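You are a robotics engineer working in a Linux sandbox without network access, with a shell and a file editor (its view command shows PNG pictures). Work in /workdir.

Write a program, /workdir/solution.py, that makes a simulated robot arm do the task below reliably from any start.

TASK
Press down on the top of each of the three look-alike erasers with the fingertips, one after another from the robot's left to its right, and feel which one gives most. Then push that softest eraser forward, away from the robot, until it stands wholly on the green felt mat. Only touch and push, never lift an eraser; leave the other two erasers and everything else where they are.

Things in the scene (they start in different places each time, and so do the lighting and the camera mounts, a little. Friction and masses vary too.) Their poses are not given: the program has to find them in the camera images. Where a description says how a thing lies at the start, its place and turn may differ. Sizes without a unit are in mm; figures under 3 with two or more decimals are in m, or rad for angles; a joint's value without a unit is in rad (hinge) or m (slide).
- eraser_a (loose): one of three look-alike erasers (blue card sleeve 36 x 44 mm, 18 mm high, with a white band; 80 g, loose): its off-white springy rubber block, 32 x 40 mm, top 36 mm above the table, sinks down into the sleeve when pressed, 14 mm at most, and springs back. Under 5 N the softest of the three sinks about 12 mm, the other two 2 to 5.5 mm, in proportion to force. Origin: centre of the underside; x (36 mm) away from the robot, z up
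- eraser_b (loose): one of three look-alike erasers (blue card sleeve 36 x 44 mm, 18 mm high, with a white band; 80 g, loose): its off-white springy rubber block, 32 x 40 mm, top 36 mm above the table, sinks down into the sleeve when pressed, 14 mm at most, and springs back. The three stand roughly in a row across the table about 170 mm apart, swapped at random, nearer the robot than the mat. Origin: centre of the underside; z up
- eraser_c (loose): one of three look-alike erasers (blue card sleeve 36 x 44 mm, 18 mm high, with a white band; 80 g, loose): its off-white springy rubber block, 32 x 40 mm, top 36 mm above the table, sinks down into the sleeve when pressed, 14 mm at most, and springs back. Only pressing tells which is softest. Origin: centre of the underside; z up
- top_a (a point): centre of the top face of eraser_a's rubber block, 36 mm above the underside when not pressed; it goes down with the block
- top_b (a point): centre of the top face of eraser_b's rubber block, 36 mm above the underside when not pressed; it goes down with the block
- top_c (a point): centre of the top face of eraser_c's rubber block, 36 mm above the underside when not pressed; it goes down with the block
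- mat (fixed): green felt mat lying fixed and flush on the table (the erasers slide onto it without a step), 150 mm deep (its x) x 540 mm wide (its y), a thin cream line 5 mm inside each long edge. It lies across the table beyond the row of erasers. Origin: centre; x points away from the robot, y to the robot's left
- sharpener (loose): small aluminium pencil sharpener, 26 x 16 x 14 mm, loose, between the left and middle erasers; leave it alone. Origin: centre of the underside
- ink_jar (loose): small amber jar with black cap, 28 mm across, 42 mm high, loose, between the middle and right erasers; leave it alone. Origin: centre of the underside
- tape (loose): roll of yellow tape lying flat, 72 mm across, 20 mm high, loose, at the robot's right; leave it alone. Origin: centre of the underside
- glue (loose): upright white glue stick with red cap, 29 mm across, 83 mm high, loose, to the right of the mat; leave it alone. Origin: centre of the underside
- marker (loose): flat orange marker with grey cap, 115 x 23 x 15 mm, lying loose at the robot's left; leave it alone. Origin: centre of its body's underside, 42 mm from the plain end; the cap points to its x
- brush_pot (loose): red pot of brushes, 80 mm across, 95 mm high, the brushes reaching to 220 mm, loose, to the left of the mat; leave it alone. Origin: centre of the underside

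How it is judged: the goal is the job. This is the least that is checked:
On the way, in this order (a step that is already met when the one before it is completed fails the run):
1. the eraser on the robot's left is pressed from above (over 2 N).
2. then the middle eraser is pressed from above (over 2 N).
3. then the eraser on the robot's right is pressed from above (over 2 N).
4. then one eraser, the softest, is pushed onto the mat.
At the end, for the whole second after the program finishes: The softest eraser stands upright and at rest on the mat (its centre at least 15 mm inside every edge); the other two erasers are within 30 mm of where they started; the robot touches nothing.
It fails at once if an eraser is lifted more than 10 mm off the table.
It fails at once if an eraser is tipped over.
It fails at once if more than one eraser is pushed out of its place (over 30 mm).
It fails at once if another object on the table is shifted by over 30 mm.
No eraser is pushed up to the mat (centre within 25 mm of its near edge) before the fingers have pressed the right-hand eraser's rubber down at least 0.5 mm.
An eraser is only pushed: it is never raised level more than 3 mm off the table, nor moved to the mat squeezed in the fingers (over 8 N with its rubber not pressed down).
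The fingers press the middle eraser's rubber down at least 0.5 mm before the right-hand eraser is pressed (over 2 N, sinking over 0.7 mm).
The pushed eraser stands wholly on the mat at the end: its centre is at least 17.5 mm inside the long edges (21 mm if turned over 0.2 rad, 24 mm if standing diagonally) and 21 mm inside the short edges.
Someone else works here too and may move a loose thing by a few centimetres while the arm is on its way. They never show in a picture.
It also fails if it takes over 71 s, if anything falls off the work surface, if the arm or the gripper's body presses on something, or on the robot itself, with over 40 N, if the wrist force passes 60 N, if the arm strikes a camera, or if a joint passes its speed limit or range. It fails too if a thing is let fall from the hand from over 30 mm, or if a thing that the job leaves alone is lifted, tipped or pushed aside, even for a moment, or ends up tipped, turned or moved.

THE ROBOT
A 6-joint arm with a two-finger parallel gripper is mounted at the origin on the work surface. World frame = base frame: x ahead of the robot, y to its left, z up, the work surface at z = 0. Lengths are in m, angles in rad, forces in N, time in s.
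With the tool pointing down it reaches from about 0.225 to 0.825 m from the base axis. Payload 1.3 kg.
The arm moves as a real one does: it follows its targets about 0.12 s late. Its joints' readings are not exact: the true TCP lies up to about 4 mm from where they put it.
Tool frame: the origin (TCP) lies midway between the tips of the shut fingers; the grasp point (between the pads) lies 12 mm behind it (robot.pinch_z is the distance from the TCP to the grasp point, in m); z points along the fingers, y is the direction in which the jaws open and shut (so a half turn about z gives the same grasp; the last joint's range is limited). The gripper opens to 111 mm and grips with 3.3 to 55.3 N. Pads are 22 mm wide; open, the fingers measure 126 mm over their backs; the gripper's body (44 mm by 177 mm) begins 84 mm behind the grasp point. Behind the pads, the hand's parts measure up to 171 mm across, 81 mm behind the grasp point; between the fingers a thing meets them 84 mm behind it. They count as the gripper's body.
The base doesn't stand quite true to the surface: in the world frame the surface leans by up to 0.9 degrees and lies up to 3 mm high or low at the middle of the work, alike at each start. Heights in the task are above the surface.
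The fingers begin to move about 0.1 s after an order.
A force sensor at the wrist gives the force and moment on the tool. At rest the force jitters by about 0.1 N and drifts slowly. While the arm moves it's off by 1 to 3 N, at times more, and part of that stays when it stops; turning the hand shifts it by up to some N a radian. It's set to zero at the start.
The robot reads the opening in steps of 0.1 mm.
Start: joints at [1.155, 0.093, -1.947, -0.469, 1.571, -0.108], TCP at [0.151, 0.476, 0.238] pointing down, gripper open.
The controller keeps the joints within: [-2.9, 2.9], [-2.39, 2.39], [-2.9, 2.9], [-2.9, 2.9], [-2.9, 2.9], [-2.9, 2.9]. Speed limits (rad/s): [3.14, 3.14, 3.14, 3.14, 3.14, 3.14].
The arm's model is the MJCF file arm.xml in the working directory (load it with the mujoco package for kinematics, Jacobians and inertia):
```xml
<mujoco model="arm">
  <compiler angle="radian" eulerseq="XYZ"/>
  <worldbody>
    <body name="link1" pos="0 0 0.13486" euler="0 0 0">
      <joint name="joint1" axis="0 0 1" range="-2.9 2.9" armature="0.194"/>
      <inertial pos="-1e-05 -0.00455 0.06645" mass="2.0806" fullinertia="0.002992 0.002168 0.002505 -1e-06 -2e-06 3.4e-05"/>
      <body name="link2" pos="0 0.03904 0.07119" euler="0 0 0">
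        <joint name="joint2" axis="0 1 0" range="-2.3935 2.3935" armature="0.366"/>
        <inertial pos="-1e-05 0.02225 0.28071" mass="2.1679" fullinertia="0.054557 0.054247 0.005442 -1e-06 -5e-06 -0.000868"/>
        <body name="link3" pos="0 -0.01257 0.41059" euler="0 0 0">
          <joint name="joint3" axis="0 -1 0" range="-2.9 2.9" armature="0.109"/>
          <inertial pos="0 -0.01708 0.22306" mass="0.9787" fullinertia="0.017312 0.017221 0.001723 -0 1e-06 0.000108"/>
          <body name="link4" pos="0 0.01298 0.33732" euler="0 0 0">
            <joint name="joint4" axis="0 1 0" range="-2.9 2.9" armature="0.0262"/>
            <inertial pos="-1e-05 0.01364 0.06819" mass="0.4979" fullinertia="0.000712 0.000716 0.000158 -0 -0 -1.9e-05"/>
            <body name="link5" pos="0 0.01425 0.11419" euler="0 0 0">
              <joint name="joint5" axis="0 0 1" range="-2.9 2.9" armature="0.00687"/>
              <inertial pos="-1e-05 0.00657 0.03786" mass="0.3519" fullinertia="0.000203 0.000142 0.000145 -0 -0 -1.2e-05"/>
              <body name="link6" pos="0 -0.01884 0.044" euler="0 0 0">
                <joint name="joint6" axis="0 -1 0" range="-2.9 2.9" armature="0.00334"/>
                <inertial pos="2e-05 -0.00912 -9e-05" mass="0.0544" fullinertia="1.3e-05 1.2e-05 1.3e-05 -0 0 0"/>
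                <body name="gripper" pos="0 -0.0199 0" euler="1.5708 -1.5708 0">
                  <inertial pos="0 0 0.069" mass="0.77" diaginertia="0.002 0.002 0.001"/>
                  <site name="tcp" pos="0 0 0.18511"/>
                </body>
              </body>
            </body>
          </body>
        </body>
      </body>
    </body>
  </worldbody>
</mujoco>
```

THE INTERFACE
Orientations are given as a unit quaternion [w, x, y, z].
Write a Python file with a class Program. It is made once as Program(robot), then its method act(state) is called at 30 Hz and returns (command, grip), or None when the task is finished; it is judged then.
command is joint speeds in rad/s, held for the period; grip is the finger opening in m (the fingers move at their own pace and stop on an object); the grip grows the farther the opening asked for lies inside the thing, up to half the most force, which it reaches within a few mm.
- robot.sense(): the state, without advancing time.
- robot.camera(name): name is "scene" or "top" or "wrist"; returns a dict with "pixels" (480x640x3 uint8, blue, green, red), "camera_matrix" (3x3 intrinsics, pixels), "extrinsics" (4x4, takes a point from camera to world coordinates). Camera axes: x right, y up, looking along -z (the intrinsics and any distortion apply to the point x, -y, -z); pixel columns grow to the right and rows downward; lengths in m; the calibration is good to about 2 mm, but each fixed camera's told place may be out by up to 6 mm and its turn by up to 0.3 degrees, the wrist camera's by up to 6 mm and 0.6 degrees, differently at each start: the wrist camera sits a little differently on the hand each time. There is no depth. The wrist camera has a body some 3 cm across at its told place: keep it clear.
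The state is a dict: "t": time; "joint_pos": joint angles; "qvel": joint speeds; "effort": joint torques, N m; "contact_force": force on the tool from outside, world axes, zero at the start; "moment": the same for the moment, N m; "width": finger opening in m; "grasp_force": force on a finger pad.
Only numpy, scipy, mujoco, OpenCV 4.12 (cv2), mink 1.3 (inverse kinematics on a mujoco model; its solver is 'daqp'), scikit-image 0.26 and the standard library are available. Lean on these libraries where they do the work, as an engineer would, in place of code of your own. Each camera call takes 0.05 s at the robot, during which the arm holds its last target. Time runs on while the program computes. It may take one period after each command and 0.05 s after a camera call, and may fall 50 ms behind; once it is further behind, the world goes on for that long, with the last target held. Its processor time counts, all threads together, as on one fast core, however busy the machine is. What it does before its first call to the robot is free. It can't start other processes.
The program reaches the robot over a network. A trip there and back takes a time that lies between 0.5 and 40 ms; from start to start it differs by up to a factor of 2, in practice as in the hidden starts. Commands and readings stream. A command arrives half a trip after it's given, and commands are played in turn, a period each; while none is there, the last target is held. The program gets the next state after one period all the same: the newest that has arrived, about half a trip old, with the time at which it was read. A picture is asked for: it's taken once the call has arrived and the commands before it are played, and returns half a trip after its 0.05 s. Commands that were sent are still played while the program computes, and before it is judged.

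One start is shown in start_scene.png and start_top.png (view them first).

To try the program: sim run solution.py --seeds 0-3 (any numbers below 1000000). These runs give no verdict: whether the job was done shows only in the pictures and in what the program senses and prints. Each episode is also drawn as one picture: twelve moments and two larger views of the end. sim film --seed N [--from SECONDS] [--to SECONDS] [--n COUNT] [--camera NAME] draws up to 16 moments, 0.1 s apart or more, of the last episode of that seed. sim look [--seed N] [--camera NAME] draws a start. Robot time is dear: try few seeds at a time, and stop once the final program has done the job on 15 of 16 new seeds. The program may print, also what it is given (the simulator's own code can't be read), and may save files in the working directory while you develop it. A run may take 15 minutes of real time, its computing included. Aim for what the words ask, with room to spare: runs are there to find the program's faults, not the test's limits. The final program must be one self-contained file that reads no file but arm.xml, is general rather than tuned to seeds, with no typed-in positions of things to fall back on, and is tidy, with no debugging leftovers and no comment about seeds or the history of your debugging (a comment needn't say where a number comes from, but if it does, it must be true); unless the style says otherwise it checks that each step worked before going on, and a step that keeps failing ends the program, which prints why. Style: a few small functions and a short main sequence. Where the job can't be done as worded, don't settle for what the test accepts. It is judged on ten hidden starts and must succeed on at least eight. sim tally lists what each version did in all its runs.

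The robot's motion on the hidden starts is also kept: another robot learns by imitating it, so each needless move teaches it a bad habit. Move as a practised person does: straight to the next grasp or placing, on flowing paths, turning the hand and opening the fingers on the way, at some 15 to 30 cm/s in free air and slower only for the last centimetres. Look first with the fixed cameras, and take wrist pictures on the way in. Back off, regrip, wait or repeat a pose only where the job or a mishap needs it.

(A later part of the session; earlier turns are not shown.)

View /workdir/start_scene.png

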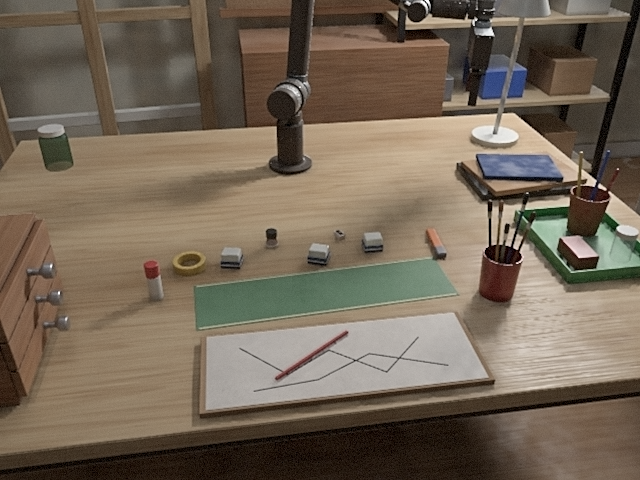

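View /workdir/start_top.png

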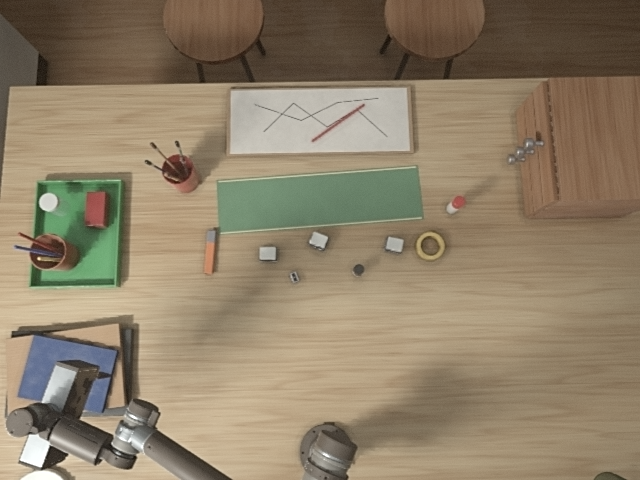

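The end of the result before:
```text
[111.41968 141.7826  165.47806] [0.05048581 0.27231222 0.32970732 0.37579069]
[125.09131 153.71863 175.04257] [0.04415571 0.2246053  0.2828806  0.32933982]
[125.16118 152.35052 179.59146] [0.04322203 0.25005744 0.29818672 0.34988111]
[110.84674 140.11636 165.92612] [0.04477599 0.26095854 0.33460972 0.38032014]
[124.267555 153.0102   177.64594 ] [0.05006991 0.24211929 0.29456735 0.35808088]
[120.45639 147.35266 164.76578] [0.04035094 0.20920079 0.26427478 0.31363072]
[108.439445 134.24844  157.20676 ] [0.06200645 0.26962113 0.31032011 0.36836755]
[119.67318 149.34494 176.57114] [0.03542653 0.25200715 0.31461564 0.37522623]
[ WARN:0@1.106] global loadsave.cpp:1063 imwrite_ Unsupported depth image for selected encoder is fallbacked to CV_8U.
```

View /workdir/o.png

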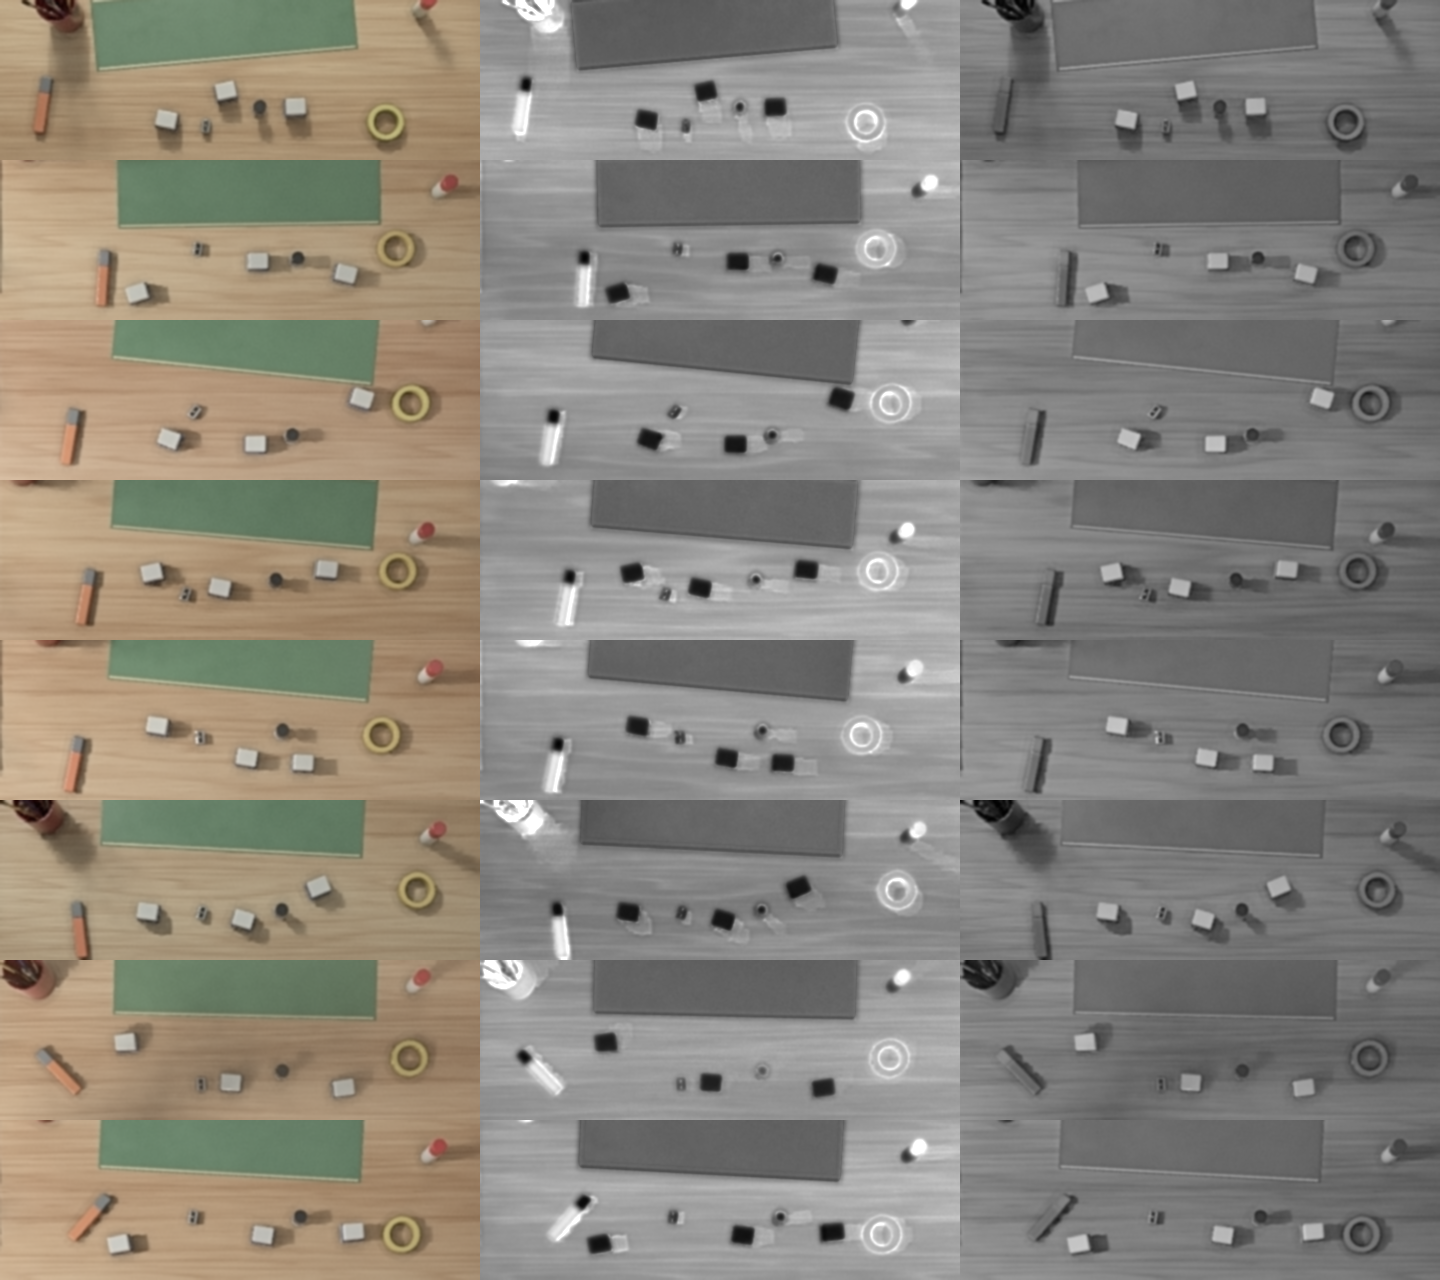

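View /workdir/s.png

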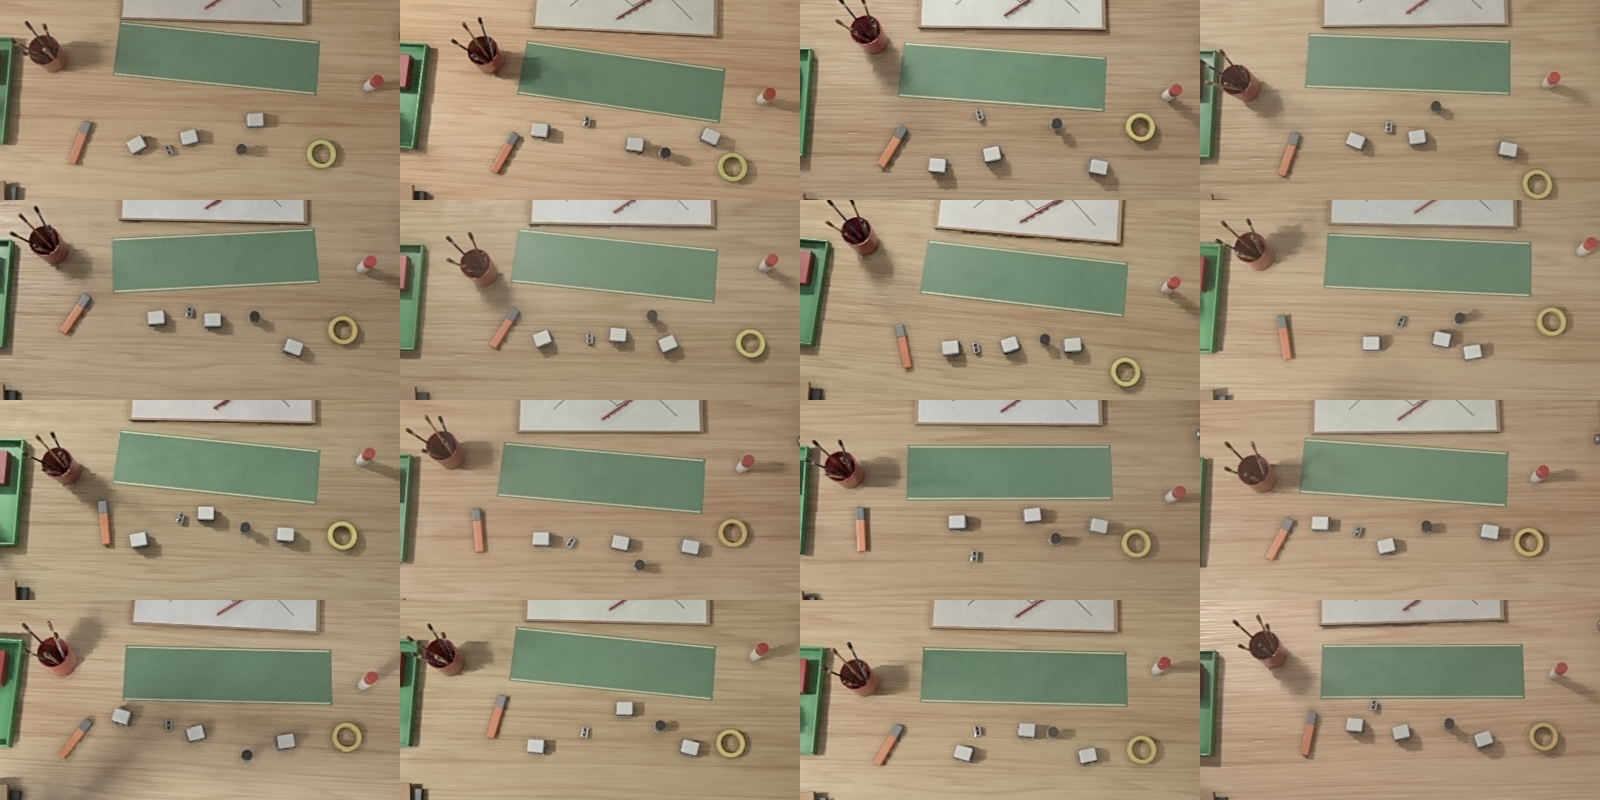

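```bash
cd /workdir; cat > exp1.py <<'E'
import cv2, mink, mujoco, numpy as np, pickle, time
from scipy.interpolate import CubicHermiteSpline
from scipy.spatial.transform import Rotation
cv2.setNumThreads(1)
DT=1/30
DOWN=Rotation.from_euler('x',np.pi)
def project(c,P):
    E=c['extrinsics'];p=(P-E[:3,3])@E[:3,:3]*[1,-1,-1]
    u=p@c['camera_matrix'].T
    return u[...,:2]/u[...,2:]
def find(c):
    X,Y=np.meshgrid(np.arange(.3,.62,.002),np.arange(-.33,.33,.002),indexing='ij')
    o=cv2.remap(c['pixels'],project(c,np.dstack([X,Y,X*0+.036])).astype('f4'),None,cv2.INTER_LINEAR).astype('f4')
    m=((1-o.min(2)/o.max(2)<.15)&(o[...,0]>1.1*np.median(o[...,0]))).astype('u1')
    n,l,st,ce=cv2.connectedComponentsWithStats(m)
    k=np.argsort(-st[1:,4])[:3]+1
    return sorted([np.array([X[l==i].mean(),Y[l==i].mean()]) for i in k],key=lambda p:-p[1])
class Program:
    def __init__(s,robot):
        s.r=robot;s.m=mujoco.MjModel.from_xml_path('arm.xml');s.cfg=mink.Configuration(s.m);s.d=mujoco.MjData(s.m)
        s.task=mink.FrameTask('tcp','site',1.,.3)
        s.g=s.main();s.log=[];s.pics=[];s.grip=0.;s.tag=''
    def fk(s,q):
        s.d.qpos[:]=q;mujoco.mj_kinematics(s.m,s.d)
        return np.r_[s.d.site_xpos[0],(Rotation.from_matrix(s.d.site_xmat[0].reshape(3,3))*DOWN.inv()).as_euler('ZYX')]
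    def step(s,p):
        s.v=(p-s.p)/DT;s.p=p;q=s.cfg.q.copy()
        s.task.set_target(mink.SE3.from_rotation_and_translation(mink.SO3.from_matrix((Rotation.from_euler('ZYX',p[3:])*DOWN).as_matrix()),p[:3]))
        for _ in range(2): s.cfg.integrate_inplace(mink.solve_ik(s.cfg,[s.task],DT,'daqp',1e-6),DT)
        return (s.cfg.q-q)/DT,s.grip
    def glide(s,g,v=(0,0,0),speed=.28):
        g=np.r_[g,np.zeros(6-len(g))];v=np.r_[v,0,0,0]
        for n in range(3,200):
            c=CubicHermiteSpline([0,n*DT],[s.p,g],[s.v,v]);t=np.arange(n+1)*DT
            if np.linalg.norm(c(t,1)[:,:3],axis=1).max()<=speed and np.linalg.norm(c(t,2)[:,:3],axis=1).max()<=1.0:break
        for p in c(t[1:]): yield s.step(p)
    def pic(s,n):
        c=s.r.camera(n);s.pics.append((n,s.st['t'],s.tag,c));return c
    def main(s):
        s.cfg.update(s.st['joint_pos']);s.p=s.fk(s.st['joint_pos']);s.v=np.zeros(6)
        E=find(s.pic('top'));print(E)
        for i,e in enumerate(E):
            s.tag='go%d'%i
            d=e-s.p[:2];d/=np.linalg.norm(d)
            yield from s.glide(np.r_[e-d*.05,.095],np.r_[d*.14,-.03])
            s.pic('wrist')
            yield from s.glide(np.r_[e,.052],[0,0,-.025])
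            s.tag='press%d'%i;F=[]
            while s.p[2]>.015:
                yield s.step(s.p+np.r_[0,0,-.025*DT,0,0,0]);F.append(s.st['contact_force'][2])
                if len(F)>9 and F[-1]-np.mean(F[5:9])>3.5:break
            s.tag='hold%d'%i
            for _ in range(12): yield s.step(s.p)
            s.pic('wrist');s.pic('scene')
            s.tag='up%d'%i
            yield from s.glide(np.r_[e,.05],[0,0,.14])
        yield from s.glide(np.r_[e+[-.02,0],.08])
        s.grip=.018;s.tag='end'
        for _ in range(15): yield s.step(s.p)
        s.pic('wrist');s.pic('scene');s.pic('top')
    def act(s,st):
        s.st=st;t=time.process_time();r=next(s.g,None)
        s.log.append(dict(st,tag=s.tag,cmd=s.p.copy(),fk=s.fk(st['joint_pos']),cpu=time.process_time()-t))
        if r is None: pickle.dump((s.log,s.pics),open('/workdir/data/exp_%d.pkl'%time.time_ns(),'wb'))
        return r
E
sim run exp1.py --seeds 0-1; ls data pics; python -c "import matplotlib"
```

```text
seed 0: ran (13.52 s)
  peaks (forces smoothed over 0.04 s; joint_speed as a share of its limit): {'wrist_N': 7.3, 'joint_speed': 0.2}
  printed:
    [array([0.43333333, 0.14277564]), array([ 0.4231118 , -0.02962733]), array([ 0.51475   , -0.24268605])]
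seed 1: ran (12.9 s)
  peaks (forces smoothed over 0.04 s; joint_speed as a share of its limit): {'wrist_N': 7.78, 'joint_speed': 0.23}
  printed:
    [array([0.43219269, 0.14784053]), array([0.48967893, 0.02971906]), array([ 0.45779791, -0.1098885 ])]
seed 0 drawn, picture: /workdir/pics/film_10_0.png
seed 1 drawn, picture: /workdir/pics/film_10_1.png
2 run
data:
cap_1799218866627069151.pkl
cap_1799218871837791402.pkl
cap_1799218872737479850.pkl
cap_1799218874235116894.pkl
cap_1799218877393992663.pkl
cap_1799218880392889195.pkl
cap_1799218881034182287.pkl
cap_1799218882101993142.pkl
exp_1799219148835578030.pkl
exp_1799219150077484602.pkl

pics:
film_10_0.png
film_10_1.png
look_1.png
look_10.png
look_11.png
look_12.png
look_13.png
look_14.png
look_15.png
look_16.png
look_17.png
look_18.png
look_2.png
look_3.png
look_4.png
look_5.png
look_6.png
look_7.png
look_8.png
look_9.png
Traceback (most recent call last):
  File "<string>", line 1, in <module>
    import matplotlib
ModuleNotFoundError: No module named 'matplotlib'
```

```bash
cd /workdir; cat > pl.py <<'E'
import numpy as np,cv2,pickle,glob,sys
COL=[(255,0,0),(0,150,0),(0,0,255),(0,150,200),(150,0,150)]
def plot(t,ys,title,W=1800,H=260):
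    im=np.full((H,W,3),255,'u1');ys=np.array(ys);lo,hi=ys.min(),ys.max()+1e-9
    X=lambda t_:(50+(t_-t[0])/(t[-1]-t[0])*(W-60));Y=lambda y:H-15-(y-lo)/(hi-lo)*(H-30)
    for v in np.linspace(lo,hi,6):
        cv2.line(im,(50,int(Y(v))),(W,int(Y(v))),(220,)*3);cv2.putText(im,'%.3g'%v,(0,int(Y(v))),0,.4,(0,0,0))
    for v in range(int(t[0])+1,int(t[-1])+1):
        cv2.line(im,(int(X(v)),0),(int(X(v)),H),(220,)*3);cv2.putText(im,str(v),(int(X(v)),H-2),0,.4,(0,0,0))
    for y,c in zip(ys,COL): cv2.polylines(im,[np.c_[X(t),Y(y)].astype('i4')],False,c,1,cv2.LINE_AA)
    cv2.putText(im,title,(60,14),0,.5,(0,0,0));return im
def show(log):
    g=lambda k:np.array([l[k] for l in log]);t=g('t');fk=g('fk')
    v=np.gradient(fk[:,:3],t+np.arange(len(t))*1e-6,axis=0).clip(-.5,.5)
    return np.vstack([plot(t,g('contact_force').T,'F'),plot(t,np.minimum([fk[:,2],g('cmd')[:,2]],.12),'z'),plot(t,np.vstack([v.T,np.linalg.norm(v,axis=1)]),'v')])
E
python - <<'E'
from pl import *
np.set_printoptions(precision=2,suppress=True,linewidth=150)
L=[pickle.load(open(f,'rb')) for f in sorted(glob.glob('data/exp*'))]
cv2.imwrite('o.png',np.vstack([show(l[0]) for l in L]))
for l in L[0][0]:
    if l['tag'] in('press0','hold0','press1','hold1'):print(l['tag'],'%.3f'%l['t'],l['cmd'][:3]*1e3,l['fk'][:3]*1e3,l['contact_force'],'%.4f'%l['cpu'])
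w=[p[3]['pixels'] for p in L[0][1] if p[0]=='wrist']+[p[3]['pixels'] for p in L[1][1] if p[0]=='wrist'][:2]
cv2.imwrite('s.png',np.vstack([np.hstack(w[i:i+3]) for i in (0,3,6)]))
E
```

View /workdir/o.png

View /workdir/s.png

View /workdir/pics/film_10_0.png

```text
press0 2.567 [432.19 147.84  51.17] [433.61 151.52  63.36] [-2.36  0.24 -1.03] 0.0000
press0 2.600 [432.19 147.84  50.33] [434.54 151.17  60.76] [-2.63  0.62 -0.07] 0.0000
press0 2.633 [432.19 147.84  49.5 ] [435.25 150.63  58.68] [-2.3   0.04 -0.01] 0.0004
press0 2.667 [432.19 147.84  48.67] [436.06 149.91  57.16] [-2.3   0.02  0.55] 0.0008
press0 2.700 [432.19 147.84  47.83] [436.76 149.28  56.03] [-2.38 -0.62  0.44] 0.0000
press0 2.733 [432.19 147.84  47.  ] [437.26 148.98  55.05] [-2.66 -0.32  0.31] 0.0020
press0 2.767 [432.19 147.84  46.17] [437.6  149.09  54.14] [-2.77 -0.03  0.23] 0.0030
press0 2.800 [432.19 147.84  45.33] [437.82 149.51  53.31] [-2.74 -0.11  0.52] 0.0000
press0 2.833 [432.19 147.84  44.5 ] [438.05 150.08  52.54] [-2.3   0.01  0.13] 0.0010
press0 2.867 [432.19 147.84  43.67] [438.24 150.68  51.8 ] [-2.44  0.53 -0.09] 0.0000
press0 2.900 [432.19 147.84  42.83] [438.39 151.24  51.04] [-2.82  0.17 -0.01] 0.0024
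press0 2.933 [432.19 147.84  42.  ] [438.55 151.8   50.29] [-2.93 -0.04  0.42] 0.0000
press0 2.967 [432.19 147.84  41.17] [438.75 152.26  49.56] [-2.99  0.03  0.07] 0.0000
press0 3.000 [432.19 147.84  40.33] [439.01 152.35  48.82] [-3.14 -0.06  0.02] 0.0021
press0 3.033 [432.19 147.84  39.5 ] [439.31 152.16  48.08] [-2.25 -0.07  0.05] 0.0000
press0 3.067 [432.19 147.84  38.67] [439.6  152.1   47.35] [-2.84 -0.07 -0.04] 0.0000
press0 3.100 [432.19 147.84  37.83] [439.9  151.96  46.62] [-2.44 -0.02  0.01] 0.0000
press0 3.133 [432.19 147.84  37.  ] [439.88 151.81  45.77] [-2.88 -0.01  0.63] 0.0000
press0 3.167 [432.19 147.84  36.17] [439.56 151.67  44.7 ] [-2.55  0.12  0.16] 0.0000
press0 3.200 [432.19 147.84  35.33] [439.18 151.48  43.57] [-1.91  0.09 -0.71] 0.0000
press0 3.233 [432.19 147.84  34.5 ] [438.9  151.29  42.54] [-2.15  0.2  -0.6 ] 0.0000
press0 3.267 [432.19 147.84  33.67] [438.71 151.19  41.57] [-2.32  0.19 -0.42] 0.0005
press0 3.300 [432.19 147.84  32.83] [438.52 151.11  40.62] [-2.63  0.12 -0.18] 0.0000
press0 3.333 [432.19 147.84  32.  ] [438.36 150.99  39.67] [-2.82  0.01 -0.46] 0.0000
press0 3.367 [432.19 147.84  31.17] [438.2  150.89  38.73] [-2.93 -0.15 -0.28] 0.0000
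press0 3.400 [432.19 147.84  30.33] [438.08 150.84  37.81] [-2.36 -0.21  0.2 ] 0.0000
press0 3.433 [432.19 147.84  29.5 ] [438.07 150.85  37.01] [-2.78 -0.11  1.45] 0.0000
press0 3.467 [432.19 147.84  28.67] [438.21 150.9   36.42] [-3.31 -0.09  2.48] 0.0000
press0 3.500 [432.19 147.84  27.83] [438.46 150.95  35.86] [-3.61 -0.02  3.11] 0.0004
hold0 3.533 [432.19 147.84  27.83] [438.73 151.02  35.32] [-4.37 -0.17  4.16] 0.0008
hold0 3.567 [432.19 147.84  27.83] [438.98 151.08  34.77] [-4.04 -0.34  4.62] 0.0011
hold0 3.600 [432.19 147.84  27.83] [439.11 151.11  34.19] [-3.8  -0.31  5.57] 0.0000
hold0 3.633 [432.19 147.84  27.83] [439.18 151.13  33.8 ] [-3.91 -0.36  6.47] 0.0013
hold0 3.667 [432.19 147.84  27.83] [439.34 151.16  33.65] [-4.35 -0.28  6.91] 0.0005
hold0 3.700 [432.19 147.84  27.83] [439.52 151.2   33.61] [-4.13 -0.58  7.1 ] 0.0000
hold0 3.733 [432.19 147.84  27.83] [439.59 151.21  33.57] [-4.23 -0.44  7.33] 0.0000
hold0 3.767 [432.19 147.84  27.83] [439.6  151.22  33.52] [-4.29 -0.35  7.2 ] 0.0000
hold0 3.800 [432.19 147.84  27.83] [439.65 151.23  33.53] [-3.98 -0.44  7.39] 0.0000
hold0 3.833 [432.19 147.84  27.83] [439.7  151.24  33.55] [-4.18 -0.39  7.32] 0.0000
hold0 3.867 [432.19 147.84  27.83] [439.7  151.24  33.54] [-4.19 -0.31  7.23] 0.0003
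hold0 3.900 [432.19 147.84  27.83] [439.7  151.24  33.54] [-4.33 -0.33  7.41] 0.0000
press1 5.458 [489.68  29.72  51.17] [491.44  35.78  62.77] [-2.34 -0.26 -0.39] 0.0013
press1 5.492 [489.68  29.72  50.33] [492.31  33.11  60.13] [-2.01 -0.26 -0.46] 0.0000
press1 5.525 [489.68  29.72  49.5 ] [492.94  29.81  58.1 ] [-1.52 -0.58  0.42] 0.0000
press1 5.558 [489.68  29.72  48.67] [493.46  29.45  56.64] [-1.08 -0.39  0.28] 0.0000
press1 5.592 [489.68  29.72  47.83] [494.17  31.39  55.54] [-1.84  0.46 -0.44] 0.0007
press1 5.625 [489.68  29.72  47.  ] [494.57  32.67  54.62] [-2.8   1.2  -0.03] 0.0000
press1 5.658 [489.68  29.72  46.17] [494.82  32.23  53.77] [-2.33 -0.19 -0.21] 0.0005
press1 5.692 [489.68  29.72  45.33] [495.11  32.25  53.01] [-2.7  -0.28 -0.34] 0.0000
press1 5.725 [489.68  29.72  44.5 ] [495.41  32.76  52.31] [-2.7   0.12 -0.28] 0.0000
press1 5.758 [489.68  29.72  43.67] [495.71  33.41  51.61] [-2.76  0.31 -0.19] 0.0000
press1 5.792 [489.68  29.72  42.83] [495.96  34.15  50.89] [-2.57  0.07 -0.36] 0.0011
press1 5.825 [489.68  29.72  42.  ] [496.23  34.91  50.17] [-2.7  -0.06 -0.04] 0.0000
press1 5.858 [489.68  29.72  41.17] [496.46  35.28  49.46] [-2.36 -0.27  0.04] 0.0000
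press1 5.892 [489.68  29.72  40.33] [496.68  35.61  48.75] [-2.77  0.09 -0.42] 0.0000
press1 5.925 [489.68  29.72  39.5 ] [496.94  35.94  48.03] [-2.93  1.27 -0.51] 0.0016
press1 5.958 [489.68  29.72  38.67] [497.22  34.97  47.31] [-3.02 -0.11 -0.42] 0.0000
press1 5.992 [489.68  29.72  37.83] [497.52  34.18  46.6 ] [-3.31 -0.65 -0.  ] 0.0005
press1 6.025 [489.68  29.72  37.  ] [497.77  33.55  45.88] [-2.53 -0.21 -0.06] 0.0011
press1 6.058 [489.68  29.72  36.17] [497.95  33.25  45.13] [-2.1  -0.38  0.63] 0.0000
press1 6.092 [489.68  29.72  35.33] [497.78  33.1   44.19] [-2.31  0.31  0.29] 0.0006
press1 6.125 [489.68  29.72  34.5 ] [497.44  32.92  43.08] [-2.32  0.44 -0.09] 0.0005
press1 6.158 [489.68  29.72  33.67] [497.06  32.61  41.97] [-2.06  0.2  -0.37] 0.0005
press1 6.192 [489.68  29.72  32.83] [496.79  32.38  40.96] [-2.55  0.58 -0.06] 0.0012
press1 6.225 [489.68  29.72  32.  ] [496.6   32.18  40.  ] [-2.64  0.62  0.27] 0.0000
press1 6.258 [489.68  29.72  31.17] [496.43  32.03  39.05] [-2.46  0.42  0.41] 0.0004
press1 6.292 [489.68  29.72  30.33] [496.26  31.9   38.1 ] [-2.27 -0.04 -0.11] 0.0010
press1 6.325 [489.68  29.72  29.5 ] [496.1   31.79  37.17] [-2.83 -0.05 -0.43] 0.0000
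press1 6.358 [489.68  29.72  28.67] [496.08  31.77  36.34] [-2.84  0.33  0.55] 0.0000
press1 6.392 [489.68  29.72  27.83] [496.16  31.78  35.67] [-3.27  0.37  1.53] 0.0000
press1 6.425 [489.68  29.72  27.  ] [496.26  31.79  35.  ] [-2.77  0.5   2.46] 0.0000
press1 6.458 [489.68  29.72  26.17] [496.35  31.8   34.3 ] [-3.52  0.19  2.6 ] 0.0000
press1 6.492 [489.68  29.72  25.33] [496.52  31.77  33.65] [-3.35 -0.09  3.01] 0.0000
hold1 6.525 [489.68  29.72  25.33] [496.71  31.76  33.03] [-3.21 -0.15  4.13] 0.0000
hold1 6.558 [489.68  29.72  25.33] [496.85  31.74  32.36] [-3.59  0.36  4.94] 0.0000
hold1 6.592 [489.68  29.72  25.33] [496.87  31.75  31.65] [-3.69  0.23  5.07] 0.0000
hold1 6.625 [489.68  29.72  25.33] [496.88  31.75  31.17] [-3.5   0.44  5.63] 0.0009
hold1 6.658 [489.68  29.72  25.33] [496.89  31.76  30.89] [-4.07  0.09  5.97] 0.0000
hold1 6.692 [489.68  29.72  25.33] [496.89  31.76  30.71] [-4.18  0.16  6.6 ] 0.0000
hold1 6.725 [489.68  29.72  25.33] [496.9   31.76  30.61] [-4.17  0.05  6.64] 0.0000
hold1 6.758 [489.68  29.72  25.33] [496.9   31.76  30.56] [-4.21  0.37  6.57] 0.0006
hold1 6.792 [489.68  29.72  25.33] [496.9   31.76  30.53] [-4.08  0.28  6.42] 0.0009
hold1 6.825 [489.68  29.72  25.33] [496.9   31.76  30.52] [-4.28  0.3   6.66] 0.0000
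hold1 6.858 [489.68  29.72  25.33] [496.9   31.76  30.52] [-4.22  0.49  6.5 ] 0.0000
hold1 6.892 [489.68  29.72  25.33] [496.9   31.76  30.51] [-4.35  0.19  6.56] 0.0000
```

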